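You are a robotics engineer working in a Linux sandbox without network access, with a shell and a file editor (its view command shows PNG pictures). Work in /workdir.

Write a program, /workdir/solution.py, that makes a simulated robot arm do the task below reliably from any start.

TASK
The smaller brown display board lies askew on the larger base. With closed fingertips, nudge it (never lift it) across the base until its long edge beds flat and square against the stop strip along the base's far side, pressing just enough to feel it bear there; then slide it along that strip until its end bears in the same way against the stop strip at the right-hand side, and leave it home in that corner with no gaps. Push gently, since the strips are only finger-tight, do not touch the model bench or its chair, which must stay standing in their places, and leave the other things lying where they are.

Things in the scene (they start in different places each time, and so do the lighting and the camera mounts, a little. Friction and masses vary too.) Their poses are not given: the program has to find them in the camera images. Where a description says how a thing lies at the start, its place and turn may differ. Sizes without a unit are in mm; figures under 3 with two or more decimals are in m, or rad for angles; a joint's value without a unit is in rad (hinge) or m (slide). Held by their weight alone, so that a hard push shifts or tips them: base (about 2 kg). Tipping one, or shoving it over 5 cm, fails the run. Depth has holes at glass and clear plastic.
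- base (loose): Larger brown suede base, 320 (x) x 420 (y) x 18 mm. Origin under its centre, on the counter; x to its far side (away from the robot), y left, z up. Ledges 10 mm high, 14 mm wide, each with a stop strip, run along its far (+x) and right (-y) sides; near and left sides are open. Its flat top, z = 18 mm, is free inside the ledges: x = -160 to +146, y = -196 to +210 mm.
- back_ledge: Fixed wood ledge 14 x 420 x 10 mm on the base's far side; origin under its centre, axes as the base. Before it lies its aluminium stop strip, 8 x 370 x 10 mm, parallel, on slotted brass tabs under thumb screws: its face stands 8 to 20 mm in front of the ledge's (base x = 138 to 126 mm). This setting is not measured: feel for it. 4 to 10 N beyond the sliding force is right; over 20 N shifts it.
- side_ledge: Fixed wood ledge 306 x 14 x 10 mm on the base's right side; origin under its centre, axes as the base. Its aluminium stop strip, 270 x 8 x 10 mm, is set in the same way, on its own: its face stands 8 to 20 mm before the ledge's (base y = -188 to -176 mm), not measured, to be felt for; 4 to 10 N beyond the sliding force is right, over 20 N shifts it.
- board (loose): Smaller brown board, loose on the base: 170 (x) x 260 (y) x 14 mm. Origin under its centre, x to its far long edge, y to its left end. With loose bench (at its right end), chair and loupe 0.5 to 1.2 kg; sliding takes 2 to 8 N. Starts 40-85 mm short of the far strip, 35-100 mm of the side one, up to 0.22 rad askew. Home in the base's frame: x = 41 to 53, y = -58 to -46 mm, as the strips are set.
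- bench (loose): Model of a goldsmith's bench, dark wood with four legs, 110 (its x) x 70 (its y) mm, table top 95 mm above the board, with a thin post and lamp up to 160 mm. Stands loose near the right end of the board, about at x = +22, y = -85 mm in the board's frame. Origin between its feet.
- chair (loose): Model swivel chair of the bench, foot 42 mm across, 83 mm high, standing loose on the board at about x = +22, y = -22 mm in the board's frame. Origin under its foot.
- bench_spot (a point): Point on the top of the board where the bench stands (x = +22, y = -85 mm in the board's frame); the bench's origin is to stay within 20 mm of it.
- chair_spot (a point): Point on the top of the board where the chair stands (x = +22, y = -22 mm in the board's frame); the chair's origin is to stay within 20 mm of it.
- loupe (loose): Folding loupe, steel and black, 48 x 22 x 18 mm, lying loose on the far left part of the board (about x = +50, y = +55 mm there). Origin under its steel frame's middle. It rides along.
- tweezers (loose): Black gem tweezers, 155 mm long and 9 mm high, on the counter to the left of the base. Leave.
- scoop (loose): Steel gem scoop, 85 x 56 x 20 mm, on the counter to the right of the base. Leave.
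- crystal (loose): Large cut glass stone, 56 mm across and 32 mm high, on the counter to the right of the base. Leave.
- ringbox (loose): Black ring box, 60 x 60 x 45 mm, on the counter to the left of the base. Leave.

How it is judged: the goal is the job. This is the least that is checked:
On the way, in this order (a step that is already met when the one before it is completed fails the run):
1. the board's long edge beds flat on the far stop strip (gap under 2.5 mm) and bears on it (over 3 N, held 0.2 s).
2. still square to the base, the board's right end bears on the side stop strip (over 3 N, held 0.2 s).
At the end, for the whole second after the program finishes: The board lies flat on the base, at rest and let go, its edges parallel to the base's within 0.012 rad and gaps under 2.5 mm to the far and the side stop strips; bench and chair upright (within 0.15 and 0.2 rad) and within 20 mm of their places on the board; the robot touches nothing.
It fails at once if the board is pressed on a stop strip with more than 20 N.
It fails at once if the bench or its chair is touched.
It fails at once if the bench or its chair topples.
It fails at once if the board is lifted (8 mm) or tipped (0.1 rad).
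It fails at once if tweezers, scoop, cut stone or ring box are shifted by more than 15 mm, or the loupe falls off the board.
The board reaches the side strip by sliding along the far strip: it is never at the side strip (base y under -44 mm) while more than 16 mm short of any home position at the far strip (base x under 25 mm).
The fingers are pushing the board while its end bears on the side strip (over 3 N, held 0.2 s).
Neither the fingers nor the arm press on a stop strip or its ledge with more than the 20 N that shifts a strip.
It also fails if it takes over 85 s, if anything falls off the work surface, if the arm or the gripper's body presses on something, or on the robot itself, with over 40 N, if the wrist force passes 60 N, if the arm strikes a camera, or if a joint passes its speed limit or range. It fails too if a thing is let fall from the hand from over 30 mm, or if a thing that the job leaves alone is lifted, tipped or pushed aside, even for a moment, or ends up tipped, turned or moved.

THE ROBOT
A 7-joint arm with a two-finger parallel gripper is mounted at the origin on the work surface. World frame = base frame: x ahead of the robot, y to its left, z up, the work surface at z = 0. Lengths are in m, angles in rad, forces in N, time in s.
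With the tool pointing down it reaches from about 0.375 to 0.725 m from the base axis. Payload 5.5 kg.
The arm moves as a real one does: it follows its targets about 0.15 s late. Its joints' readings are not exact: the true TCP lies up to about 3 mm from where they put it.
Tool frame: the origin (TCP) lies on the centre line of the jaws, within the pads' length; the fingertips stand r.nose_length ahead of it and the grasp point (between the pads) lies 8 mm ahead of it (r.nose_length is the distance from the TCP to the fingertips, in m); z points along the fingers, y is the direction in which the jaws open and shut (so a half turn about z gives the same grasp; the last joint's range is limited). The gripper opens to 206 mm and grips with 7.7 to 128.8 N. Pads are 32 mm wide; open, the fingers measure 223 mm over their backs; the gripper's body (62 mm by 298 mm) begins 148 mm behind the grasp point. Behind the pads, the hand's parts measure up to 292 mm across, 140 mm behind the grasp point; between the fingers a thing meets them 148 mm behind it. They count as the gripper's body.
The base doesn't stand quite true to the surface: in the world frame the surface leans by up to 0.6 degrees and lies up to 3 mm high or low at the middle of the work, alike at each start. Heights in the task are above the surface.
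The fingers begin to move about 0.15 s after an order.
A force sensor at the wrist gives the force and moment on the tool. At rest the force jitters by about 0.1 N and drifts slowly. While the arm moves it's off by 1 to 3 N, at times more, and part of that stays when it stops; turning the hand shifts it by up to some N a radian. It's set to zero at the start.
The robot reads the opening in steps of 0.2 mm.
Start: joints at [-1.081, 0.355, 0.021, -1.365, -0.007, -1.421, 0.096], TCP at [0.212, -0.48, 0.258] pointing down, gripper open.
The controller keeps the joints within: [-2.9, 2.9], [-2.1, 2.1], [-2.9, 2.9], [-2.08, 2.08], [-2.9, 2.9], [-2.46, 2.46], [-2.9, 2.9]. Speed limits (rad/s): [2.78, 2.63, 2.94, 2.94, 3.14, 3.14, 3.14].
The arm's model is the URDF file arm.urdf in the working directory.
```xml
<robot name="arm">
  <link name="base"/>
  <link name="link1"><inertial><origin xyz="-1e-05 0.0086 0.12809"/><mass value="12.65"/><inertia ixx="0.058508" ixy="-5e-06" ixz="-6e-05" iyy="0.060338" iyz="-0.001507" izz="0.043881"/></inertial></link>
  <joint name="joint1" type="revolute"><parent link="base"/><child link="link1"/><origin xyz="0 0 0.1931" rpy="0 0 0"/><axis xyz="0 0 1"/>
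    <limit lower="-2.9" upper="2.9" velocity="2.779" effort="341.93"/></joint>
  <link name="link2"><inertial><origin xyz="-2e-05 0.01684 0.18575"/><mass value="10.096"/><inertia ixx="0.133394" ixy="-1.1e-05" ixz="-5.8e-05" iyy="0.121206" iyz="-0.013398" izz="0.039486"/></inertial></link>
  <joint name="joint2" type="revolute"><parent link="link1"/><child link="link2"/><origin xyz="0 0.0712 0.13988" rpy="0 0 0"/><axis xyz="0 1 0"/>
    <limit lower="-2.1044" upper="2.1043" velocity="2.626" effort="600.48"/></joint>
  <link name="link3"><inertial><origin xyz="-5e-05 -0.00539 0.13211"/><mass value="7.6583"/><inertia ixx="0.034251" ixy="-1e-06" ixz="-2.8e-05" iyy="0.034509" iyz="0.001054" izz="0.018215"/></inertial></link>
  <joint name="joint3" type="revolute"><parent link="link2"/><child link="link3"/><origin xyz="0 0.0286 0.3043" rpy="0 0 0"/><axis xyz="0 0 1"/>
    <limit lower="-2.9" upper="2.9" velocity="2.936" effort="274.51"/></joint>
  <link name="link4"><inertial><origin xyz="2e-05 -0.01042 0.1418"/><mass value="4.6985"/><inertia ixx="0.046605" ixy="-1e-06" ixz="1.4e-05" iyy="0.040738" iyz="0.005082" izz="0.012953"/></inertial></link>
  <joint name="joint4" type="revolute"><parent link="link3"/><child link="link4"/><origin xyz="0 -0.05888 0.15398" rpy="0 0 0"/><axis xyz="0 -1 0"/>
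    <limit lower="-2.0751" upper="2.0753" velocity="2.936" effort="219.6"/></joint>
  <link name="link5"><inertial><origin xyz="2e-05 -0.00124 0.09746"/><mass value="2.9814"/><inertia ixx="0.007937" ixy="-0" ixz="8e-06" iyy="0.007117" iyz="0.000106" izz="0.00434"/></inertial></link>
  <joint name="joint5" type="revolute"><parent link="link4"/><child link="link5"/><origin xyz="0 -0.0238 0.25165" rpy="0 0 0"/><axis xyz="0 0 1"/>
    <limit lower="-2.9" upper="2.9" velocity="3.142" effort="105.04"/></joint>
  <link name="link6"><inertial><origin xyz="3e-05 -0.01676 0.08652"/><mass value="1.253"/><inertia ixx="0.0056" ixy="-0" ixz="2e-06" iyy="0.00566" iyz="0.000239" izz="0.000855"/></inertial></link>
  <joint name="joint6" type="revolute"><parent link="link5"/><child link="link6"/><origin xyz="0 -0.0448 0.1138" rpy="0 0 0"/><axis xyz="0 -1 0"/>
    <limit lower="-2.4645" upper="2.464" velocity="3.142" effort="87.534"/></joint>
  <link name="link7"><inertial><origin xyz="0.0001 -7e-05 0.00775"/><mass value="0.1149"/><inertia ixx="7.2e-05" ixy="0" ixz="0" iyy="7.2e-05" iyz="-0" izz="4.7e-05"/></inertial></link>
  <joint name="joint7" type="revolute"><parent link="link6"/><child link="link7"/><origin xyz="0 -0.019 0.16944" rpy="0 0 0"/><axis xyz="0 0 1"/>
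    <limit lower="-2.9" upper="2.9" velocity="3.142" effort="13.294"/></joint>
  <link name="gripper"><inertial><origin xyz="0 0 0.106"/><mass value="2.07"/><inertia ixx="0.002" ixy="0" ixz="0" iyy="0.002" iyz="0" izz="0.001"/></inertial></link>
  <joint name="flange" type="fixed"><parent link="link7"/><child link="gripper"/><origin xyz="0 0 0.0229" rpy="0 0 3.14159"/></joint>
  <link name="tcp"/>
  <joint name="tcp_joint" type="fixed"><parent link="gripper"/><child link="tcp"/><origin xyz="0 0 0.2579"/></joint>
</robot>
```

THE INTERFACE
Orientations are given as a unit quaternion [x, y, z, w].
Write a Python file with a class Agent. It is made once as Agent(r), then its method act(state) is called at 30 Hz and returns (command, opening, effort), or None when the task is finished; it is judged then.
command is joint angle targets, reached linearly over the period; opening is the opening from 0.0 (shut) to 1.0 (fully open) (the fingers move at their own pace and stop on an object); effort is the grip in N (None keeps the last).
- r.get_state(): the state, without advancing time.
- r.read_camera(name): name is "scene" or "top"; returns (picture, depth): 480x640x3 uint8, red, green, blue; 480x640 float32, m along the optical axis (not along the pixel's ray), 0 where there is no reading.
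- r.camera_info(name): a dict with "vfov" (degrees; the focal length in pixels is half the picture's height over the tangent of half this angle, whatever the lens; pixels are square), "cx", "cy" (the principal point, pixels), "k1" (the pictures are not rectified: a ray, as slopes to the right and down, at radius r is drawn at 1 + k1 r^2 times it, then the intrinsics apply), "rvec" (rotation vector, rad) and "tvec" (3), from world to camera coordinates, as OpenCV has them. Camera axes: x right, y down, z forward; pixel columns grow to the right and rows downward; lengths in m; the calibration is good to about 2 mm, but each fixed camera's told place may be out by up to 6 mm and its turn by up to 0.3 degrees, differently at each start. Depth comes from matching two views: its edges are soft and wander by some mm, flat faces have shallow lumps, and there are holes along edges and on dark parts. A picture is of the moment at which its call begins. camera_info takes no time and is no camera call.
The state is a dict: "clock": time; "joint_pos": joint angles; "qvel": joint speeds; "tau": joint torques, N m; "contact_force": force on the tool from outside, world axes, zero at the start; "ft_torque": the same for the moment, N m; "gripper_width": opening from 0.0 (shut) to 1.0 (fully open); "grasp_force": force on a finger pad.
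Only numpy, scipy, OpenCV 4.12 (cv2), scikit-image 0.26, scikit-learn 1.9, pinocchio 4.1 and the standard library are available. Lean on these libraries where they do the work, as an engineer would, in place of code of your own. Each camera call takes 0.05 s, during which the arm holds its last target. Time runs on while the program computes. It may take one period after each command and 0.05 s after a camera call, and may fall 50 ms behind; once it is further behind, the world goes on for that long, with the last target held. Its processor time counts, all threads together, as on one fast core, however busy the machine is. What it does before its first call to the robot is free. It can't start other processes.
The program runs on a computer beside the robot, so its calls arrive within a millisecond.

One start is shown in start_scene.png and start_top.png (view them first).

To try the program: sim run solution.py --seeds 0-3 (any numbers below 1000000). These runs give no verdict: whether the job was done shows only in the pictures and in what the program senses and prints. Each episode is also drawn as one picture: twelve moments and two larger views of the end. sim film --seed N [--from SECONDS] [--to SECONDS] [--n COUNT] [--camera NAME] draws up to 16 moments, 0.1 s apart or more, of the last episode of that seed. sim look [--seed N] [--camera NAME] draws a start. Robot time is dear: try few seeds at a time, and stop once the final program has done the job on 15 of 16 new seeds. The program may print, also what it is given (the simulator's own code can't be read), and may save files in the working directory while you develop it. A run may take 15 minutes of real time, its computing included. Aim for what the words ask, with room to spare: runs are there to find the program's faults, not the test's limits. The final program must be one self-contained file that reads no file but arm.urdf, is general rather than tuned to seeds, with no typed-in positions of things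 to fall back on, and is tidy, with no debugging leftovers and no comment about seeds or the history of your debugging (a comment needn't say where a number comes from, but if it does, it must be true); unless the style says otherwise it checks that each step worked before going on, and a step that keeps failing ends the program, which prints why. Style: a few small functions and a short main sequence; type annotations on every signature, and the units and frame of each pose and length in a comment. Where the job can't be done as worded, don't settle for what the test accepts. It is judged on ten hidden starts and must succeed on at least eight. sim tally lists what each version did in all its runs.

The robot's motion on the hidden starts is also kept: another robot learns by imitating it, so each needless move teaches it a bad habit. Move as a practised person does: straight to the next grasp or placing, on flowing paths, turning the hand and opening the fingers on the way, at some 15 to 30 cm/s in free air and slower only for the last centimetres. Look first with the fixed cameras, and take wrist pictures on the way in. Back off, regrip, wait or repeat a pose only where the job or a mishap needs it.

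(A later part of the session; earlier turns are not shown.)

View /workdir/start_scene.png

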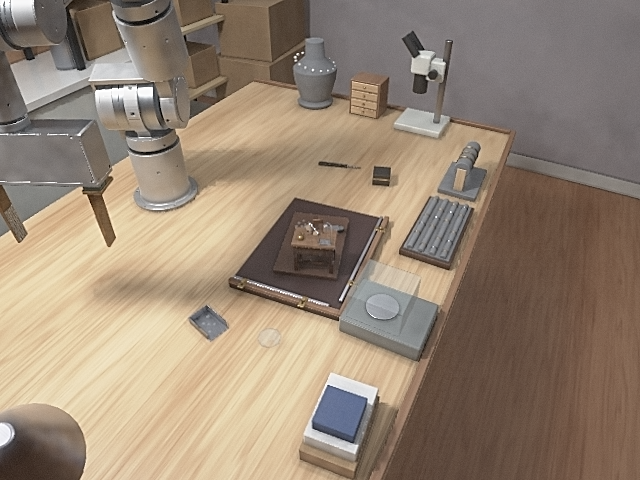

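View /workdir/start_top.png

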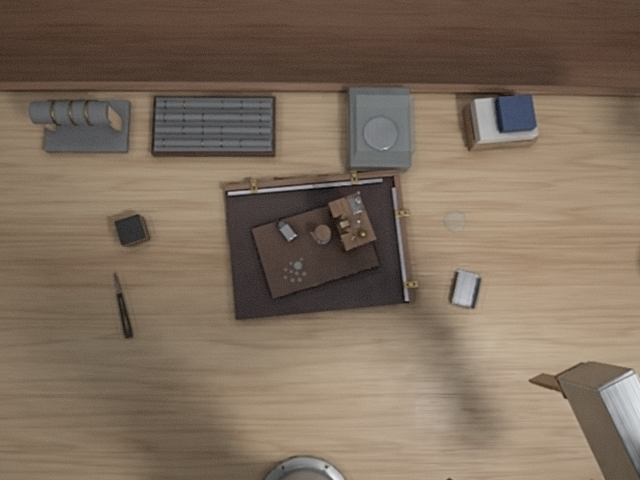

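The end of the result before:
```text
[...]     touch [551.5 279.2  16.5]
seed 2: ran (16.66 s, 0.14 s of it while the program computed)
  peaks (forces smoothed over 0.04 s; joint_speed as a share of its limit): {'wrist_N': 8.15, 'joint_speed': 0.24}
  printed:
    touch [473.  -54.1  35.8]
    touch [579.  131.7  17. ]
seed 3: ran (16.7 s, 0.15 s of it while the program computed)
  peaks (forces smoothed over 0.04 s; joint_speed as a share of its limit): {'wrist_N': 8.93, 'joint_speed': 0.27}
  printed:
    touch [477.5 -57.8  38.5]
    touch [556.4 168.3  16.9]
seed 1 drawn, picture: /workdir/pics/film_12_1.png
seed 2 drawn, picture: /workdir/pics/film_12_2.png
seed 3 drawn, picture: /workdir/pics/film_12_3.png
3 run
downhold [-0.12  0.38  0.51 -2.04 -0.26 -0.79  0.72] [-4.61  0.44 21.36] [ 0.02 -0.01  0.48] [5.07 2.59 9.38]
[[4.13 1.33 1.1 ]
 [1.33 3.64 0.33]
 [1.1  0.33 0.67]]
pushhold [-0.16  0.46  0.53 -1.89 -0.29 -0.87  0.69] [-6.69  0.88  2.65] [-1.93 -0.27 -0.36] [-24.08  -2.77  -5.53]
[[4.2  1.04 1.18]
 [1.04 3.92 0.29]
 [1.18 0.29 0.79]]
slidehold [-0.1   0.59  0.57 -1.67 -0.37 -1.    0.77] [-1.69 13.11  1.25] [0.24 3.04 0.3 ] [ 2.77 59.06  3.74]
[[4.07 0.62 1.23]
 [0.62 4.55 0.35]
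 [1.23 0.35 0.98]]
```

```bash
cd /workdir; cat > dev/reach.py <<'E'
import numpy as np,pinocchio as pin
m=pin.buildModelFromUrdf('arm.urdf');d=m.createData();f=m.getFrameId('tcp')
fr=[0,1,3,4,5,6]
for q3 in (0,-.2,-.4,-.6,-.8,-1.):
  q=np.array([0,.5,q3,-1.7,0,-1,0.]);o=[]
  for r in (.72,.65,.55,.45,.42,.40,.38,.36,.34):
    for _ in range(30):
        pin.framesForwardKinematics(m,d,q);T=d.oMf[f].copy();J=pin.computeFrameJacobian(m,d,q,f,pin.LOCAL_WORLD_ALIGNED)
        q[fr]+=.5*np.linalg.solve(J[:,fr],np.r_[np.array([r,0,.043])-T.translation,pin.log3(pin.rpy.rpyToMatrix(np.pi,0,0)@T.rotation.T)])
    o.append(q[3])
    if r==.38: k=q.copy(); pin.forwardKinematics(m,d,q); el=d.oMi[4].translation.copy(); C=J[:3]@np.diag(1e3/m.effortLimit)@J[:3].T
  print(q3,np.round(o,2),k.round(2),el.round(2),C.round(1).tolist())
E
python3 dev/reach.py
```

View /workdir/pics/film_12_3.png

```text
0 [-0.94 -1.26 -1.62 -1.93 -2.01 -2.07 -2.12 -2.18 -2.23] [ 0.12  0.31  0.   -2.12 -0.   -0.71  0.12] [0.13 0.06 0.77] [[4.9, 0.5, 1.0], [0.5, 2.0, -0.1], [1.0, -0.1, 0.5]]
-0.2 [-0.87 -1.19 -1.56 -1.87 -1.95 -2.01 -2.06 -2.12 -2.17] [ 0.28  0.36 -0.2  -2.06  0.11 -0.72  0.02] [0.13 0.08 0.77] [[4.9, 0.3, 0.9], [0.3, 2.2, -0.1], [0.9, -0.1, 0.5]]
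-0.4 [-0.8  -1.13 -1.49 -1.8  -1.89 -1.95 -2.   -2.06 -2.11] [ 0.44  0.44 -0.4  -2.    0.25 -0.75 -0.11] [0.14 0.11 0.76] [[4.8, 0.1, 0.9], [0.1, 2.3, -0.2], [0.9, -0.2, 0.5]]
-0.6 [-0.75 -1.07 -1.43 -1.74 -1.83 -1.89 -1.94 -2.   -2.05] [ 0.57  0.54 -0.6  -1.94  0.42 -0.79 -0.27] [0.15 0.15 0.74] [[4.6, -0.1, 0.8], [-0.1, 2.5, -0.2], [0.8, -0.2, 0.5]]
-0.8 [-0.71 -1.02 -1.38 -1.69 -1.77 -1.83 -1.89 -1.94 -2.  ] [ 0.67  0.66 -0.8  -1.89  0.62 -0.86 -0.45] [0.16 0.2  0.72] [[4.3, -0.3, 0.7], [-0.3, 2.8, -0.3], [0.7, -0.3, 0.5]]
-1.0 [-0.68 -0.99 -1.34 -1.64 -1.73 -1.79 -1.84 -1.89 -1.95] [ 0.73  0.81 -1.   -1.84  0.83 -0.97 -0.64] [0.18 0.25 0.68] [[3.9, -0.4, 0.6], [-0.4, 3.1, -0.4], [0.6, -0.4, 0.5]]
```

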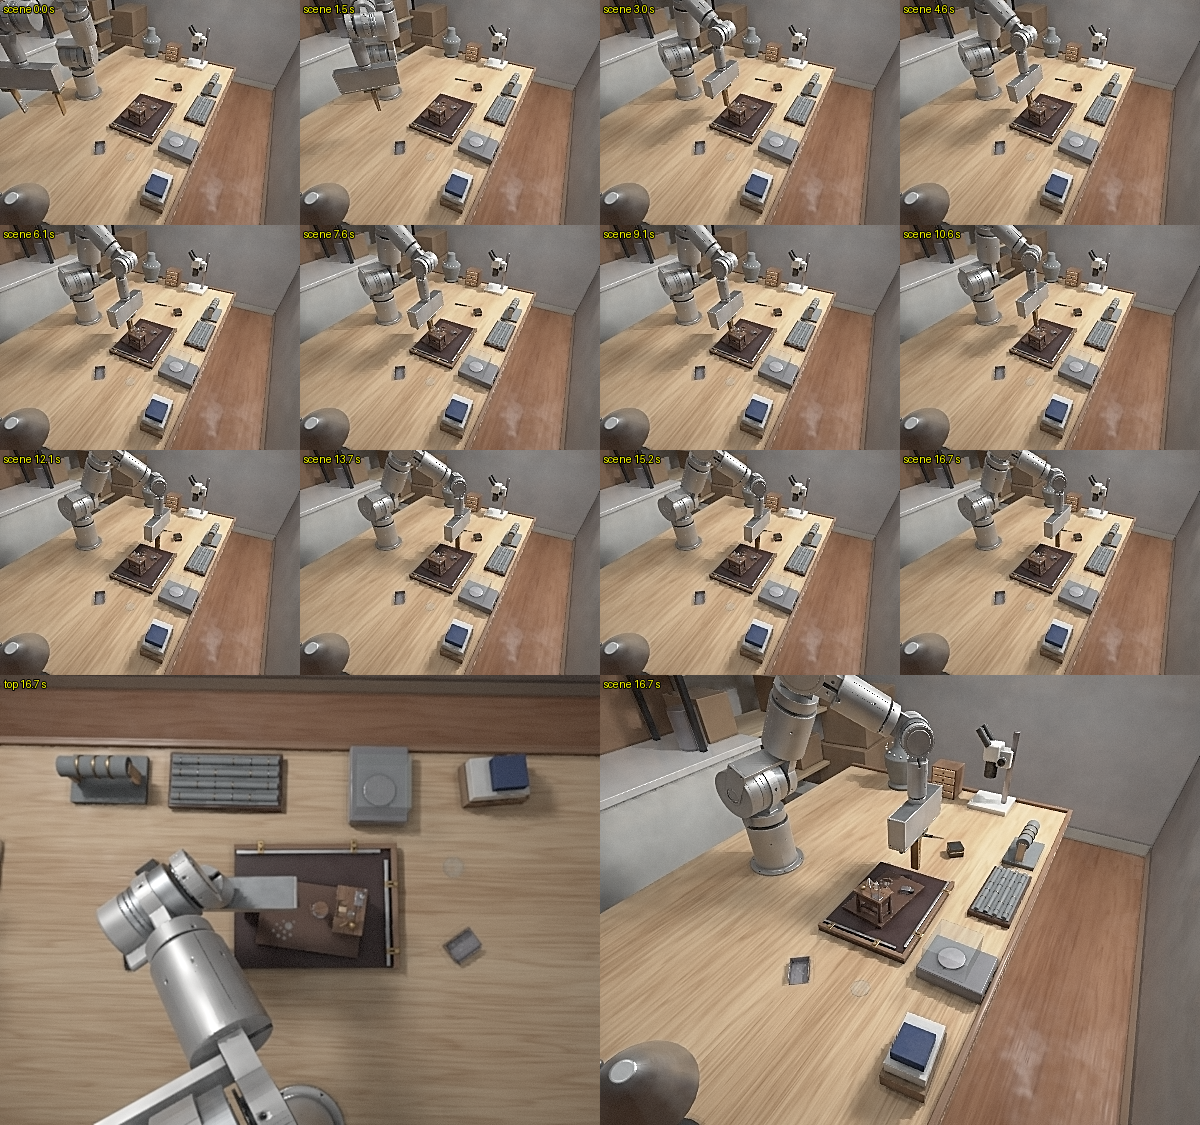

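```bash
cd /workdir; cat > solution.py <<'E'
"""Nudge the display board into the corner of its base with closed fingertips.

Lengths are in m, angles in rad, forces in N. A pose is (x, y, yaw). Frames: "world" is the
robot's; "base" and "board" are those of the two boards (x to the far side, y to the left).
"""
from collections.abc import Generator, Iterator
from typing import Any

import cv2
import numpy as np
import pinocchio as pin
from scipy.interpolate import BSpline
from scipy.optimize import least_squares
from scipy.special import expit

Array = np.ndarray
Motion = Iterator[Array]  # joint targets, one per period

DT = 1 / 30  # s
UP = np.array([0.0, 0.0, 1.0])
FAR, SIDE = 0, 1  # the two pushes; each runs along the base axis of that index
SENSE = np.array([1.0, -1.0])  # the sign of each push along its axis
NAMES = ("far", "side")
TRIES = 3

# The things: half sizes in their own frames, heights above the counter.
BASE_HALF, BOARD_HALF = np.array([0.160, 0.210]), np.array([0.085, 0.130])
BASE_TOP, STRIP_TOP, BOARD_TOP = 0.018, 0.028, 0.032
STRIP_WIDTH = 0.008
STRIP_FACES = ((0.126, 0.138), (-0.188, -0.176))  # ranges of base x (far) and base y (side)
FRICTION_CENTRE = np.array([0.005, -0.015])  # board frame; the bench weighs on the right end

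# The arm.
TIP_HALF = np.array([0.016, 0.0085])  # closed fingertips, tool x and y
TIP_HEIGHT = BASE_TOP + 0.0055  # world z of the fingertips while pushing
STAND_OFF = 0.020  # from the fingertips to the board before a push
ELBOW = -0.7  # joint 3; swung out so that joint 4 can reach the near edge
JOINT_GIVE = 0.06  # rad that a joint yields under its rated torque
GRIP = 40.0
AIR_SPEED, PUSH_SPEED, FEEL_SPEED = 0.30, 0.040, 0.0035  # m/s

# Pushing.
TOUCH = 1.0  # force that tells the fingertips have met the board
BEAR = 6.5  # force beyond the sliding force with which the board is bedded
MAX_SLIDING = 8.5
HUG = 2.0  # force that keeps the board on the far strip while it slides along it
FORCE_RATE = 2.0  # 1/s, at which force errors are worked off
MAX_GAP, MAX_SKEW = 0.0035, 0.025  # what the cameras may read of a board that is bedded


class Failure(Exception):
    """A step did not work and the job cannot go on."""


def turn(yaw: float) -> Array:
    return np.array([[np.cos(yaw), -np.sin(yaw)], [np.sin(yaw), np.cos(yaw)]])


def into(pose: Array, xy: Array) -> Array:
    """Points given in the same frame as the pose, expressed in the pose's own frame."""
    return (xy - pose[:2]) @ turn(pose[2])


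def out_of(pose: Array, xy: Array) -> Array:
    """The inverse of into."""
    return xy @ turn(pose[2]).T + pose[:2]


def largest_patch(mask: Array, xy: Array, half: Array, name: str) -> Array:
    """Rough pose, in the frame of the image xy, of the mask's largest patch."""
    mask = cv2.morphologyEx(mask.astype(np.uint8), cv2.MORPH_OPEN, np.ones((3, 3), np.uint8))
    count, labels, stats, _ = cv2.connectedComponentsWithStats(mask)
    if count > 1:
        patch = xy[labels == 1 + np.argmax(stats[1:, cv2.CC_STAT_AREA])]
        centre, size, degrees = cv2.minAreaRect(patch.astype(np.float32))
        if np.abs(np.sort(size) - 2 * half).max() < 0.05:
            return np.array([*centre, np.radians((degrees + 45) % 90 - 45)])
    raise Failure(f"the {name} is not to be seen")


def fit_slab(pose: Array, half: Array, rays: Array, hits: Array) -> Array:
    """Refine a slab's pose so that just the rays marked in hits meet its upper half.

    rays (2, n, 2) holds each ray's xy, in the pose's parent frame, at the slab's top and middle.
    """
    def outside(p: Array, xy: Array) -> Array:
        x, y = np.moveaxis(np.abs(into(p, xy)) - half, -1, 0)
        return np.maximum(x, y).min(axis=0)

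    for band in (0.025, 0.008):
        near = np.abs(outside(pose, rays)) < band
        xy, hit = rays[:, near], hits[near]
        pose = least_squares(lambda p: expit(-outside(p, xy) / 0.0015) - hit, pose,
                             x_scale=[1, 1, 8], ftol=1e-5, max_nfev=25).x
    return pose


class Camera:
    """A fixed camera. Its told place is a little off, so it keeps its own counter and base."""

    def __init__(self, robot: Any, name: str) -> None:
        self.robot, self.name = robot, name
        info = robot.camera_info(name)
        focal = 240 / np.tan(np.radians(info["vfov"]) / 2)
        matrix = np.array([[focal, 0, info["cx"]], [0, focal, info["cy"]], [0, 0, 1]])
        pixels = np.dstack(np.meshgrid(np.arange(640.0), np.arange(480.0))).reshape(-1, 1, 2)
        slopes = cv2.undistortPoints(pixels, matrix, np.array([info["k1"], 0, 0, 0]))[:, 0]
        rotation = cv2.Rodrigues(info["rvec"])[0]
        self.origin = -rotation.T @ info["tvec"]  # world
        self.rays = np.c_[slopes, np.ones(len(slopes))] @ rotation  # world, per m of depth
        self.pixels = np.arange(len(slopes))  # flat indices of the pixels in use
        self.counter = np.array([0.0, 0.0, 1.0, 0.0])  # height = counter . (x, y, z, 1), world
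        self.base = np.zeros(3)  # pose, world

    def read(self) -> None:
        picture, depth = self.robot.read_camera(self.name)
        self.colour = picture.reshape(-1, 3)[self.pixels]
        self.depth = np.where(depth > 0, depth, np.nan).ravel()[self.pixels]

    def heights(self) -> Array:
        """Height above the counter of each pixel in use; NaN in holes."""
        return self.counter @ [*self.origin, 1] + self.depth * (self.rays @ self.counter[:3])

    def crossing(self, height: float) -> Array:
        """World xy at which each ray passes a height above the counter."""
        depth = (height - self.counter @ [*self.origin, 1]) / (self.rays @ self.counter[:3])
        return self.origin[:2] + depth[:, None] * self.rays[:, :2]

    def level(self) -> None:
        """Fit the counter's plane within the arm's reach."""
        points = self.origin + self.depth[::11, None] * self.rays[::11]
        reach = np.hypot(points[:, 0], points[:, 1])
        points = points[(points[:, 0] > 0.25) & (reach < 0.85) & (np.abs(points[:, 2]) < 0.03)]
        terms, z = np.c_[points[:, :2], np.ones(len(points))], points[:, 2]
        plane = np.array([0, 0, np.median(z)])
        for band in (0.012, 0.008, 0.005, 0.004):
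            near = np.abs(terms @ plane - z) < band
            plane = np.linalg.lstsq(terms[near], z[near], rcond=None)[0]
        self.counter = np.array([-plane[0], -plane[1], 1, -plane[2]])

    def attend(self, base: Array) -> None:
        """From now on use only the pixels around the base (pose, world)."""
        near = (np.abs(into(base, self.crossing(BASE_TOP))) < BASE_HALF + 0.04).all(axis=1)
        self.base, self.rays = base, self.rays[near]
        self.pixels, self.colour, self.depth = self.pixels[near], self.colour[near], self.depth[near]

    def sight(self) -> tuple[Array, Array]:
        """Refit the base; return the rays (base frame) and hits with which to fit the board."""
        height = self.heights()
        low = height < BOARD_TOP + 0.006
        rays = np.stack([self.crossing(BASE_TOP), self.crossing(BASE_TOP / 2)])
        self.base = fit_slab(self.base, BASE_HALF, rays[:, low], height[low] > BASE_TOP / 2)
        middle = (BASE_TOP + BOARD_TOP) / 2
        rays = into(self.base, np.stack([self.crossing(BOARD_TOP), self.crossing(middle)]))
        use = low & clear_of_strips(rays[1])
        return rays[:, use], height[use] > middle

    def strip_face(self, axis: int) -> float:
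        """Base coordinate of a stop strip's face, from the bright line of its top."""
        xy = into(self.base, self.crossing(STRIP_TOP))
        low, high = STRIP_FACES[axis]
        shift = SENSE[axis] * STRIP_WIDTH / 2
        use = (np.abs(xy[:, 1 - axis]) < 0.1) & (np.abs(xy[:, axis] - (low + high) / 2 - shift) < 0.014)
        white = self.colour[use].min(axis=1).astype(float)
        weight = np.maximum(white - np.percentile(white, [30, 97]).mean(), 0)
        face = np.average(xy[use, axis], weights=weight) - shift
        if not low - 0.005 < face < high + 0.005:
            raise Failure(f"the {NAMES[axis]} strip is not to be seen")
        return float(face)


def clear_of_strips(xy: Array) -> Array:
    """Whether points (base frame) lie short of both stop strips, however those are set."""
    return (xy[..., 0] < STRIP_FACES[FAR][0] - 0.005) & (xy[..., 1] > STRIP_FACES[SIDE][1] + 0.005)


class Scene:
    """What the fixed cameras tell of the base, the board and the board's home."""

    def __init__(self, robot: Any) -> None:
        self.cameras = top, _ = Camera(robot, "top"), Camera(robot, "scene")
        for camera in self.cameras:
            camera.read()
            camera.level()
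        height, xy = top.heights().reshape(480, 640), top.crossing(BASE_TOP).reshape(480, 640, 2)
        base = largest_patch(np.abs(height - BASE_TOP) < 0.006, xy, BASE_HALF, "base")  # world
        xy = into(base, xy)
        raised = (np.abs(height - BOARD_TOP) < 0.006) & (np.abs(xy) < BASE_HALF).all(axis=2)
        self.board = largest_patch(raised & clear_of_strips(xy), xy, BOARD_HALF, "board")  # base
        for camera in self.cameras:
            camera.attend(base)
        self.fit(self.board)
        faces = np.array([top.strip_face(FAR), top.strip_face(SIDE)])
        self.home = faces - SENSE * BOARD_HALF  # the board's origin when home, base frame

    def fit(self, guess: Array) -> None:
        rays, hits = zip(*(camera.sight() for camera in self.cameras))
        self.base = np.mean([camera.base for camera in self.cameras], axis=0)  # pose, world
        self.board = fit_slab(guess, BOARD_HALF, np.hstack(rays), np.hstack(hits))  # pose, base

    def look(self, guess: Array) -> None:
        """Find base and board again, given roughly the board's pose (base frame)."""
        for camera in self.cameras:
            camera.read()
        self.fit(guess)

    def gaps(self) -> Array:
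        """Distances of the board's origin from home, towards the far and the side strip."""
        return SENSE * (self.home - self.board[:2])

    def bedded(self, axis: int) -> bool:
        return bool(self.gaps()[axis] < MAX_GAP and abs(self.board[2]) < MAX_SKEW)

    def world(self, xy: Array, z: float = TIP_HEIGHT) -> Array:
        """World point for xy in the base frame and world z."""
        return np.r_[out_of(self.base, np.asarray(xy)), z]

    def heading(self, axis: int) -> Array:
        """World direction of a push."""
        return np.r_[turn(self.base[2])[:, axis] * SENSE[axis], 0]


class Arm:
    """Moves the fingertips, pointing down. Points and forces are in the world frame."""

    def __init__(self, robot: Any) -> None:
        self.model = pin.buildModelFromUrdf("arm.urdf")
        self.data, self.tcp = self.model.createData(), self.model.getFrameId("tcp")
        self.nose = np.array([0, 0, robot.nose_length])  # tool frame
        self.state = robot.get_state()
        self.joints = np.array(self.state["joint_pos"])  # as commanded, like target and yaw
        hand = self.hand(self.joints)
        self.target, self.yaw = hand.act(self.nose), pin.rpy.matrixToRpy(hand.rotation)[2]

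    def hand(self, joints: Array) -> pin.SE3:
        pin.framesForwardKinematics(self.model, self.data, joints)
        return self.data.oMf[self.tcp].copy()

    def jacobian(self, joints: Array) -> Array:
        return pin.computeFrameJacobian(self.model, self.data, joints, self.tcp, pin.LOCAL_WORLD_ALIGNED)

    def tip(self) -> Array:
        """Where the joints' readings put the fingertips."""
        return self.hand(self.state["joint_pos"]).act(self.nose)

    def compliance(self) -> Array:
        """How the hand yields to a force, m/N, 3 x 3."""
        linear = self.jacobian(self.joints)[:3]
        return linear * (JOINT_GIVE / self.model.effortLimit) @ linear.T

    def aim(self, target: Array, yaw: float, elbow: float = ELBOW) -> Array:
        """Joint targets that put the fingertips at target."""
        joints, free = self.joints.copy(), [0, 1, 3, 4, 5, 6]
        joints[2] = elbow
        rotation = pin.rpy.rpyToMatrix(np.pi, 0, yaw)
        for _ in range(3):
            hand = self.hand(joints)
            error = np.r_[target - rotation @ self.nose - hand.translation, pin.log3(rotation @ hand.rotation.T)]
            joints[free] += np.linalg.solve(self.jacobian(joints)[:, free], error)
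        if (np.abs(joints) > self.model.upperPositionLimit).any():
            raise Failure(f"{target.round(3)} is out of reach")
        self.joints, self.target, self.yaw = joints, target, yaw
        return joints

    def glide(self, points: list[Array], yaw: float) -> Motion:
        """Flow through free air along the spline with these control points, turning on the way."""
        points = [self.target, *points]
        degree = min(3, len(points) - 1)
        knots = np.r_[[0] * degree, np.linspace(0, 1, len(points) - degree + 1), [1] * degree]
        path = BSpline(knots, np.array(points), degree)(np.linspace(0, 1, 400))
        along = np.r_[0, np.cumsum(np.linalg.norm(np.diff(path, axis=0), axis=1))]
        ticks = int((0.8 + along[-1] / AIR_SPEED) / DT)
        start_yaw, start_elbow = self.yaw, self.joints[2]
        for time in np.arange(1, ticks + 1) / ticks:
            if np.linalg.norm(self.state["contact_force"]) > 25:
                raise Failure("the hand met something on its way")
            share = time**3 * (10 - 15 * time + 6 * time**2)
            point = np.array([np.interp(share * along[-1], along, column) for column in path.T])
            yield self.aim(point, start_yaw + share * (yaw - start_yaw), start_elbow + share * (ELBOW - start_elbow))

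    def push(self, heading: Array, travel: float, hug: Array) -> Generator[Array, None, bool]:
        """Push the board, STAND_OFF ahead, by about travel; return whether it was felt to bear.

        Across the heading the fingers exert the force hug, and so neither lift nor weigh on it.
        """
        across = np.eye(3) - np.outer(heading, heading)
        start = self.target @ heading  # like all places here, measured along the heading
        contact, touched = start + STAND_OFF, False
        readings, places, forces, slid = [], [], [], []
        speed, sliding, borne = 0.0, MAX_SLIDING, 0.0
        for tick in range(int(20 / DT)):
            if tick < 8:  # the arm runs late, so it is still all but at rest
                readings.append(self.state["contact_force"])
            force = np.median(readings[-5:], axis=0) - self.state["contact_force"]  # on the board
            places.append(self.tip() @ heading)
            forces.append(force @ heading)
            if not touched and tick > 12 and min(forces[-4:]) > TOUCH:
                contact, touched = np.mean(places[-5:-3]), True
            left = contact + travel - self.target @ heading
            if touched and (len(slid) < 5 or left > 0.003):
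                slid.append(forces[-1])
                sliding = min(np.median(slid), MAX_SLIDING)
            excess = forces[-1] - sliding
            borne = borne + DT if excess > BEAR - 1.5 else 0.0
            if borne > 0.4 or left < -0.015:
                return borne > 0.4

            error = (sliding + BEAR) * heading + touched * hug - force
            if excess > (1.5 if left < 0.003 else BEAR - 1.5):
                speed, velocity = FEEL_SPEED, FORCE_RATE * self.compliance() @ error
            else:
                speed = min(speed + 0.1 * DT, np.clip(2.2 * (left - 0.001), FEEL_SPEED, PUSH_SPEED))
                velocity = speed * heading + FORCE_RATE * across @ self.compliance() @ across @ error
            yield self.aim(self.target + velocity * DT, self.yaw)
        return False


def plan_push(scene: Scene, axis: int) -> tuple[Array, float]:
    """Where the fingertips start a push (xy, base frame), and how far they then move the board."""
    centre, skew = scene.board[:2], scene.board[2]
    other = 1 - axis
    start = out_of(scene.board, FRICTION_CENTRE)
    if axis == FAR:  # behind the end that trails, so that the board squares up as it goes
        start[other] += np.clip(0.4 * skew, -0.07, 0.07)
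    else:  # on the near side, so that the leading end turns into the far strip
        start[other] -= 0.025
    lag = np.tan(skew) * (start[other] - centre[other]) + abs(np.tan(skew)) * TIP_HALF[other]
    edge = SENSE[axis] * centre[axis] - BOARD_HALF[axis] / np.cos(skew) - lag  # along the push
    start[axis] = SENSE[axis] * (edge - TIP_HALF[axis] - STAND_OFF)
    return start, SENSE[axis] * scene.home[axis] - BOARD_HALF[axis] - edge


def route(arm: Arm, scene: Scene, start: Array, axis: int) -> list[Array]:
    """Control points (world) of a way to a push's start (xy, base frame) outside the board."""
    here = into(scene.base, arm.target[:2])
    if arm.target[2] > 0.2:  # from the rest pose, swooping in on the near side
        return [scene.world(start + [-0.03, -0.08], 0.11), scene.world(start + [-0.01, 0], 0.06), scene.world(start)]
    corner = scene.board[:2] + (BOARD_HALF + TIP_HALF + 0.03) * [-1, 1]  # off the near left corner
    lanes = [np.array([corner[0], 0]), np.array([0, corner[1]])]
    beside = [np.where(np.arange(2) == side, corner, xy) for side, xy in ((int(here[0] > scene.board[0] - BOARD_HALF[0]), here), (axis, start))]
    return []


class Agent:
    pass
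E
cat > dev/tp.py <<'E'
import sys,pickle,time,numpy as np
sys.path.insert(0,'/workdir');import solution as S
class R:
    def __init__(s,g): s.g=g
    def camera_info(s,n): return s.g[n][1]
    def read_camera(s,n): return s.g[n][0]
for s in range(8):
  d=pickle.load(open(f'/workdir/dev/s{s}.pkl','rb'))
  for k in range(2):
    t=time.process_time(); sc=S.Scene(R({n:(d[n][k],d[n+'_info']) for n in('top','scene')})); t=time.process_time()-t
    each=[S.fit_slab(sc.board,S.BOARD_HALF,*c.sight()) for c in sc.cameras]
    print(s,(sc.base*1e3).round(1),(sc.board*1e3).round(1),'home',(sc.home*1e3).round(1),'gaps',(sc.gaps()*1e3).round(1),'top-scene',((each[0]-each[1])*1e3).round(1),round(t,2))
_,_,_,pics=pickle.load(open('/workdir/dev/log_exp1.pkl','rb'))
r=R(pics['start']);sc=S.Scene(r)
for n,g in (('low',sc.board),('far',[.047,.041,0]),('left',[.047,.041,0]),('side',[.047,-.05,0]),('end',[.047,-.05,0])):
    r.g=pics[n];t=time.process_time();sc.look(np.array(g));t=time.process_time()-t
    print(n,(sc.base*1e3).round(1),(sc.board*1e3).round(1),(sc.gaps()*1e3).round(1),[(S.fit_slab(sc.board,S.BOARD_HALF,*c.sight())*1e3).round(1) for c in sc.cameras],round(t,2))
E
OMP_NUM_THREADS=1 python3 dev/tp.py
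```

```text
0 [ 577.9   29.5 -179. ] [ -6.4  40.3 104. ] home [ 46.5 -49.1] gaps [52.9 89.4] top-scene [-0.1  1.5  1. ] 0.17
0 [ 577.9   29.7 -179. ] [ -6.4  41.  107. ] home [ 46.2 -49.1] gaps [52.6 90.1] top-scene [-0.1  2.1  3.4] 0.15
1 [554.5  79.1   3.5] [-9.1 -2.  78.9] home [ 41.2 -53.9] gaps [50.3 51.9] top-scene [ -2.1  -0.7 -16.1] 0.16
1 [554.2  78.8   3.8] [-8.9 -2.3 83.7] home [ 41.4 -53.6] gaps [50.2 51.3] top-scene [-1.9  0.9 -8.1] 0.14
2 [ 545.7  -60.2 -147.5] [ -13.9   31.1 -194.7] home [ 46.1 -42.4] gaps [60.  73.6] top-scene [ -2.6   0.6 -10.1] 0.16
2 [ 545.6  -59.8 -145.4] [ -13.8   30.4 -198.1] home [ 46.1 -42.8] gaps [59.9 73.2] top-scene [-2.7  2.2 -0.7] 0.15
3 [560.9 -27.3  31.7] [ -32.8   14.5 -143. ] home [ 48.3 -45.3] gaps [81.2 59.8] top-scene [-2.6  0.9 -1.1] 0.15
3 [560.6 -27.3  29.8] [ -32.    14.3 -140.1] home [ 48.9 -45.5] gaps [81.  59.8] top-scene [-2.8  1.4  1.3] 0.14
4 [ 577.6  -29.1 -154.4] [ -13.8   11.  -144. ] home [ 47.7 -48.1] gaps [61.5 59. ] top-scene [ -1.1   1.7 -15.9] 0.17
4 [ 577.4  -29.2 -152.9] [ -13.9   11.2 -142.6] home [ 47.8 -47.6] gaps [61.7 58.7] top-scene [ -0.9   2.6 -10. ] 0.15
5 [571.5  81.7 -79.1] [ -33.5   11.2 -196.6] home [ 42.6 -50.2] gaps [76.1 61.4] top-scene [-1.8  1.1 -2.4] 0.15
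5 [571.9  81.8 -77.3] [ -34.    11.2 -201.3] home [ 42.5 -50.2] gaps [76.5 61.4] top-scene [-1.9  1.6 -2.5] 0.14
6 [553.7  23.  -41.2] [ -0.3  24.5 -69.7] home [ 44.9 -51.9] gaps [45.2 76.4] top-scene [-1.5  0.7 -3.7] 0.14
6 [554.2  22.6 -40.3] [ -0.9  24.9 -71.3] home [ 44.6 -51.8] gaps [45.5 76.7] top-scene [-1.6  0.4  3.2] 0.14
7 [571.7  69.1 -99.1] [-25.   38.8 136.7] home [ 50.3 -52.9] gaps [75.3 91.7] top-scene [ -0.5   2.4 -14.8] 0.15
7 [571.9  69.  -99.3] [-24.8  38.9 133.1] home [ 50.2 -52.9] gaps [75.  91.9] top-scene [-0.5  1.9 -3.9] 0.14
low [ 578.7   29.6 -183.6] [ -8.4  40.2 111.5] [54.8 89.4] [array([-10.2,  40.2, 105.9]), array([ -5.9,  39.8, 102.1])] 0.03
far [ 577.9   30.3 -180.4] [30.8 39.1 91.6] [15.6 88.4] [array([30.2, 40.2, 87.2]), array([31.6, 37.1, 89. ])] 0.03
left [ 577.9   30.  -179.9] [30.7 39.6 93.9] [15.7 88.8] [array([30.4, 39.8, 96.7]), array([31.8, 39.1, 86.4])] 0.03
side [ 578.2   29.6 -180.5] [ 33.8 -41.9 109.2] [12.6  7.3] [array([ 33.5, -41.6, 114.8]), array([ 35.1, -41.9,  93.9])] 0.03
end [ 578.2   30.3 -182.1] [ 34.  -43.4 102.7] [12.4  5.8] [array([ 33.7, -41.7, 107.1]), array([ 34.7, -44.7,  91.6])] 0.03
```

```bash
cd /workdir; python3 - <<'E'
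s=open('solution.py').read()
s=s.split("def route(")[0]
s+='''def route(arm: Arm, scene: Scene, start: Array, axis: int) -> list[Array]:
    """Control points (world) of the way to the start (xy, base frame) of a push."""
    if arm.target[2] > 0.15:  # from the rest pose, swooping in on the near side
        return [scene.world(start + [-0.02, -0.10], 0.12), scene.world(start, 0.07), scene.world(start)]
    here = into(scene.base, arm.target[:2])
    side = SIDE if into(scene.board, here)[1] > BOARD_HALF[1] else FAR  # the push the hand is placed for
    corner = scene.board[:2] - SENSE * (BOARD_HALF + TIP_HALF + STAND_OFF)  # off the near left corner
    here[side] = corner[side]
    over = [corner] if side != axis else []
    return [scene.world(here), *(scene.world(xy, TIP_HEIGHT + 0.03) for xy in [*over, start]), scene.world(start)]


def bed(arm: Arm, scene: Scene, axis: int) -> Motion:
    """Push the board until it is felt to bear on a strip and is seen to lie square against it."""
    for _ in range(TRIES):
        if axis == SIDE and not scene.bedded(FAR):
            yield from bed(arm, scene, FAR)
        start, travel = plan_push(scene, axis)
        yield from arm.glide(route(arm, scene, start, axis), scene.base[2])
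        hug = HUG * scene.heading(FAR) if axis == SIDE else np.zeros(3)
        borne = yield from arm.push(scene.heading(axis), travel, hug)
        guess = np.r_[scene.board[:2], 0]
        guess[axis] = into(scene.base, arm.tip()[:2])[axis] + SENSE[axis] * (TIP_HALF + BOARD_HALF)[axis]
        scene.look(guess)
        if borne and scene.bedded(FAR) and scene.bedded(axis):
            return
        print(f"not yet bedded on the {NAMES[axis]} strip (felt to bear: {borne}): {scene.summary()}")
    raise Failure(f"the board will not bed on the {NAMES[axis]} strip")


def job(robot: Any, arm: Arm) -> Motion:
    scene = Scene(robot)
    yield from bed(arm, scene, FAR)
    yield from bed(arm, scene, SIDE)
    clear = arm.target - 0.025 * scene.heading(SIDE)
    yield from arm.glide([clear, clear + 0.06 * UP], arm.yaw)
    scene.look(scene.board)
    if not (scene.bedded(FAR) and scene.bedded(SIDE)):
        raise Failure(f"the board did not stay home when let go: {scene.summary()}")
    print(f"the board is home: {scene.summary()}")


class Agent:
    def __init__(self, r: Any) -> None:
        self.arm = Arm(r)
        self.motion = job(r, self.arm)

    def act(self, state: dict[str, Any]) -> tuple[Array, float, float] | None:
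        self.arm.state = state
        try:
            joints = next(self.motion, None)
        except Failure as reason:
            print(f"stopped: {reason}")
            return None
        return None if joints is None else (joints, 0.0, GRIP)
'''
s=s.replace('''        rays = np.stack([self.crossing(BASE_TOP), self.crossing(BASE_TOP / 2)])
        self.base = fit_slab(self.base, BASE_HALF, rays[:, low], height[low] > BASE_TOP / 2)
''','''        rim = np.where(clear_of_strips(into(self.base, self.crossing(BASE_TOP))), BASE_TOP, STRIP_TOP)
        rays = np.stack([self.crossing(rim), self.crossing(rim / 2)])
        self.base = fit_slab(self.base, BASE_HALF, rays[:, low], (height > rim / 2)[low])
''').replace("def crossing(self, height: float)","def crossing(self, height: float | Array)")
s=s.replace('''    def world(self''','''    def summary(self) -> str:
        far, side = 1000 * self.gaps()
        return f"gaps {far:.1f} mm (far) and {side:.1f} mm (side), skew {self.board[2]:.3f} rad"

    def world(self''')
s=s.replace('''            if touched and (len(slid) < 5 or left > 0.003):
                slid.append(forces[-1])
                sliding = min(np.median(slid), MAX_SLIDING)
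            excess = forces[-1] - sliding
''','''            if not touched and places[-1] > contact + 0.018:
                raise Failure("the fingertips did not meet the board")
            if touched and left > 0.003:
                slid.append(forces[-1])
                self.sliding = min(np.median(slid), MAX_SLIDING) if len(slid) > 5 else self.sliding
            excess = forces[-1] - self.sliding
''').replace("speed, sliding, borne = 0.0, MAX_SLIDING, 0.0","speed, borne = 0.0, 0.0").replace("error = (sliding + BEAR)","error = (self.sliding + BEAR)")
s=s.replace("pin.rpy.matrixToRpy(hand.rotation)[2]\n","pin.rpy.matrixToRpy(hand.rotation)[2]\n        self.sliding = MAX_SLIDING  # the force it takes to slide the board, as last felt\n")
open('solution.py','w').write(s)
E
OMP_NUM_THREADS=1 python3 dev/tp.py
cat > dev/tail.py <<'E'

import pickle
_A=Agent; LOG=[]; PH=['']; INFO={}; PICS=[]
_push,_glide,_fit,_read=Arm.push,Arm.glide,Scene.fit,Camera.read
def _p(self,h,t,hug):
    PH[0]='push'; i0=len(LOG); r=yield from _push(self,h,t,hug)
    L=np.array([x[1:] for x in LOG[i0:]]); z=np.median(L[3:8,7:10],0); F=z-L[:,7:10]; f=F@h; pl=L[:,4:7]@h
    k=next((i for i in range(9,len(f)-4) if f[i:i+4].min()>1),0); lat=np.cross(UP,h)
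    print(f'  push {L[-1,0]-L[0,0]:.1f}s borne={r} touch@{(pl[k]-pl[0])*1e3:.1f} travel pred {t*1e3:.1f} act-pred {(pl[-1]-(pl[k]+pl[k-1])/2-t)*1e3:.1f} slide {self.sliding:.1f} fend {f[-6:].mean():.1f} fmax {f.max():.1f} prepeak {f[:-45].max():.1f} lat {(F@lat)[-6:].mean():.1f} fz end {F[-6:,2].mean():.1f} [{F[:,2].min():.1f},{F[:,2].max():.1f}] z [{L[:,6].min()*1e3:.1f},{L[:,6].max()*1e3:.1f}] noise {np.abs(f[8:max(9,k-2)]).max():.1f}')
    INFO.setdefault('push',[]).append((i0,len(LOG),h,z)); return r
def _g(self,*a):
    PH[0]='glide'; yield from _glide(self,*a)
def _f(self,g):
    _fit(self,g); INFO['base']=self.base; INFO.setdefault('fits',[]).append((len(LOG),self.base,self.board))
    print('  look base',(self.base*1e3).round(1),'board',(self.board*1e3).round(1),self.summary() if hasattr(self,'home') else '')
def _r(self):
    _read(self); PICS.append((self.name,self.pixels,self.colour,self.depth))
Arm.push,Arm.glide,Scene.fit,Camera.read=_p,_g,_f,_r
class Agent(_A):
    def act(self,st):
        o=super().act(st); a=self.arm
        LOG.append((PH[0],st['clock'],*a.target,*a.tip(),*st['contact_force'],st['gripper_width']))
        if o is None:
            b=INFO.get('fits',[(0,[0])])[0][1]; n=f'/workdir/dev/run_{int(b[0]*1e5)}.pkl'; pickle.dump((LOG,INFO,PICS[-2:]),open(n,'wb')); print(' ',n)
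        return o
E
cat > dev/go.sh <<'E'
cd /workdir; cat solution.py dev/tail.py > dev/logged.py; sim run dev/logged.py --seeds $1
E
cat > dev/tr.py <<'E'
import pickle,sys,numpy as np
L,I,_=pickle.load(open(sys.argv[1],'rb'));A=np.array([x[1:] for x in L]);step=int(sys.argv[2])
for i0,i1,h,z in I['push']:
    R=np.c_[h,np.cross([0,0,1],h),[0,0,1]];o=A[i0,1:4]*[1,1,0];print()
    for a in A[i0:i1+15:step]:
        print(f'{a[0]:5.2f}',*[' |'+''.join(f'{x:7.2f}' for x in v) for v in((a[1:4]-o)@R*1e3,(a[4:7]-o)@R*1e3,(z-a[7:10])@R)])
E
sh dev/go.sh 0-1
```

```text
0 [ 577.4   30.  -180. ] [ -5.4  39.6 103.4] home [ 48.  -50.1] gaps [53.4 89.7] top-scene [1.8 0.3 2.4] 0.17
0 [ 577.3   30.4 -178.5] [ -5.3  40.2 106.3] home [ 47.8 -50.1] gaps [53.1 90.2] top-scene [1.4 1.1 4.6] 0.14
1 [553.8  79.3   3.9] [-8.  -2.7 78. ] home [ 42.7 -54.7] gaps [50.8 52. ] top-scene [ -0.4  -1.8 -15.1] 0.15
1 [553.5  79.2   3.5] [-7.7 -2.8 83.3] home [ 43.  -54.4] gaps [50.7 51.5] top-scene [-0.3  0.1 -6.4] 0.15
2 [ 545.3  -59.3 -146.4] [ -12.9   30.  -194.3] home [ 47.4 -44.1] gaps [60.3 74.1] top-scene [-0.9 -1.2 -7.9] 0.16
2 [ 545.2  -59.  -144.5] [ -12.8   29.5 -199.3] home [ 47.5 -44.4] gaps [60.4 73.9] top-scene [-0.7  0.3  0.2] 0.15
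3 [560.1 -26.9  32.1] [ -31.7   13.6 -143.8] home [ 49.9 -46.7] gaps [81.5 60.4] top-scene [-1.1 -0.9 -0.1] 0.14
3 [559.8 -26.6  30.3] [ -30.9   13.3 -141.5] home [ 50.4 -47.2] gaps [81.2 60.5] top-scene [-1.5 -0.4  2. ] 0.15
4 [ 577.1  -28.4 -153.8] [ -12.8   10.1 -145.6] home [ 49.2 -49.2] gaps [62.1 59.4] top-scene [  0.6   0.5 -14.8] 0.15
4 [ 576.8  -28.5 -151.6] [ -12.9   10.4 -144. ] home [ 49.3 -48.8] gaps [62.2 59.1] top-scene [ 0.7  1.2 -7.7] 0.15
5 [570.9  82.  -79. ] [ -32.5   10.7 -197.2] home [ 43.9 -50.9] gaps [76.5 61.6] top-scene [-0.5  0.2 -0.4] 0.15
5 [571.2  82.2 -77. ] [ -32.9   10.6 -202.5] home [ 44.  -51.1] gaps [76.9 61.7] top-scene [-0.3  0.5 -3. ] 0.14
6 [553.2  23.5 -41.9] [  0.6  23.8 -70.6] home [ 46.3 -52.8] gaps [45.6 76.6] top-scene [ 0.2 -0.2 -4.5] 0.14
6 [553.6  23.  -39.8] [  0.   24.2 -72.5] home [ 45.9 -52.8] gaps [45.9 77. ] top-scene [-0.1 -0.9  3.6] 0.14
7 [571.   69.4 -98.9] [-23.8  38.2 136.4] home [ 51.9 -53.8] gaps [75.7 92. ] top-scene [  1.2   1.  -11.6] 0.14
7 [571.2  69.3 -98.8] [-23.7  38.3 132.6] home [ 51.7 -53.8] gaps [75.4 92.1] top-scene [ 0.8  0.5 -0.5] 0.15
low [ 577.5   30.3 -182.2] [ -6.8  39.3 103.8] [54.7 89.5] [array([ -7.2,  39. , 103.9]), array([ -6.2,  40. , 100.3])] 0.03
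far [ 577.1   31.  -180. ] [31.9 38.3 86.8] [16.  88.4] [array([32.3, 38.8, 82.9]), array([31.2, 37.3, 90.7])] 0.03
left [ 577.2   30.5 -179.1] [32.1 38.9 92.3] [15.8 89. ] [array([32.2, 38.6, 95.1]), array([31.7, 39.5, 86.4])] 0.04
side [ 577.4   30.5 -178. ] [ 35.3 -42.9 106. ] [12.6  7.3] [array([ 35.5, -43.6, 110.6]), array([ 34.8, -41.8,  92.7])] 0.03
end [ 577.6   30.8 -181.3] [ 35.  -43.9 100.7] [12.9  6.2] [array([ 35.2, -43.2, 104.7]), array([ 34.3, -44.4,  91.6])] 0.04
seed 0: ran (22.26 s, 0.12 s of it while the program computed)
  peaks (forces smoothed over 0.04 s; joint_speed as a share of its limit): {'wrist_N': 17.41, 'joint_speed': 0.52}
  printed:
      look base [ 577.2   30.3 -178.8] board [ -5.5  40.1 106.7] 
      push 3.6s borne=True touch@19.5 travel pred 57.8 act-pred -3.2 slide 3.0 fend 8.6 fmax 8.9 prepeak 7.9 lat -0.3 fz end -0.8 [-5.3,2.5] z [23.2,24.9] noise 0.7
      look base [ 577.1   30.7 -181.4] board [ 41.5  28.  -42.3] gaps 6.4 mm (far) and 78.2 mm (side), skew -0.042 rad
    not yet bedded on the far strip (felt to bear: True): gaps 6.4 mm (far) and 78.2 mm (side), skew -0.042 rad
      push 4.4s borne=True touch@18.4 travel pred 8.1 act-pred -0.3 slide 8.5 fend 14.2 fmax 14.5 prepeak 14.2 lat -0.1 fz end 0.1 [-10.8,3.4] z [22.8,27.8] noise 1.0
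      look base [ 577.3   31.  -180.7] board [46.5 28.1  1.3] gaps 1.4 mm (far) and 78.3 mm (side), skew 0.001 rad
      push 5.4s borne=True touch@25.4 travel pred 78.3 act-pred 0.3 slide 6.8 fend 15.7 fmax 16.2 prepeak 7.8 lat 2.6 fz end 2.6 [-1.6,3.0] z [20.2,26.5] noise 0.5
      look base [ 577.1   31.1 -177.6] board [ 48.  -49.    1.9] gaps -0.1 mm (far) and 1.2 mm (side), skew 0.002 rad
      look base [ 577.5   30.3 -177.8] board [ 47.8 -49.9  -3.9] gaps 0.0 mm (far) and 0.3 mm (side), skew -0.004 rad
    the board is home: gaps 0.0 mm (far) and 0.3 mm (side), skew -0.004 rad
      /workdir/dev/run_57723.pkl
seed 1: ran (21.96 s, 0.12 s of it while the program computed)
  peaks (forces smoothed over 0.04 s; joint_speed as a share of its limit): {'wrist_N': 11.33, 'joint_speed': 0.53}
  printed:
      look base [553.8  78.8   2.8] board [-8.1 -2.5 81.1] 
      push 3.9s borne=True touch@22.9 travel pred 53.4 act-pred -1.9 slide 2.9 fend 8.4 fmax 8.5 prepeak 5.0 lat -0.1 fz end -0.8 [-2.6,1.9] z [23.3,25.2] noise 0.9
      look base [553.8  79.7   0.6] board [ 38.9 -11.2 -27.9] gaps 4.0 mm (far) and 43.1 mm (side), skew -0.028 rad
    not yet bedded on the far strip (felt to bear: True): gaps 4.0 mm (far) and 43.1 mm (side), skew -0.028 rad
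      push 4.9s borne=True touch@21.0 travel pred 5.0 act-pred -0.0 slide 2.9 fend 8.4 fmax 9.5 prepeak 9.5 lat 0.4 fz end 1.1 [-6.8,3.1] z [22.9,27.4] noise 0.9
      look base [5.536e+02 7.950e+01 4.000e-01] board [ 42.5 -10.    1.2] gaps 0.4 mm (far) and 44.3 mm (side), skew 0.001 rad
      push 4.4s borne=True touch@29.1 travel pred 44.2 act-pred 0.2 slide 4.9 fend 10.7 fmax 10.9 prepeak 8.9 lat 1.9 fz end 0.5 [-0.6,2.8] z [20.7,26.0] noise 0.8
      look base [553.8  79.7   4.2] board [ 43.4 -54.1  -5.1] gaps -0.6 mm (far) and 0.2 mm (side), skew -0.005 rad
      look base [553.8  79.3   3.9] board [ 43.4 -54.6  -7.6] gaps -0.5 mm (far) and -0.3 mm (side), skew -0.008 rad
    the board is home: gaps -0.5 mm (far) and -0.3 mm (side), skew -0.008 rad
      /workdir/dev/run_55380.pkl
seed 0 drawn, picture: /workdir/pics/film_14_0.png
seed 1 drawn, picture: /workdir/pics/film_14_1.png
2 run
```

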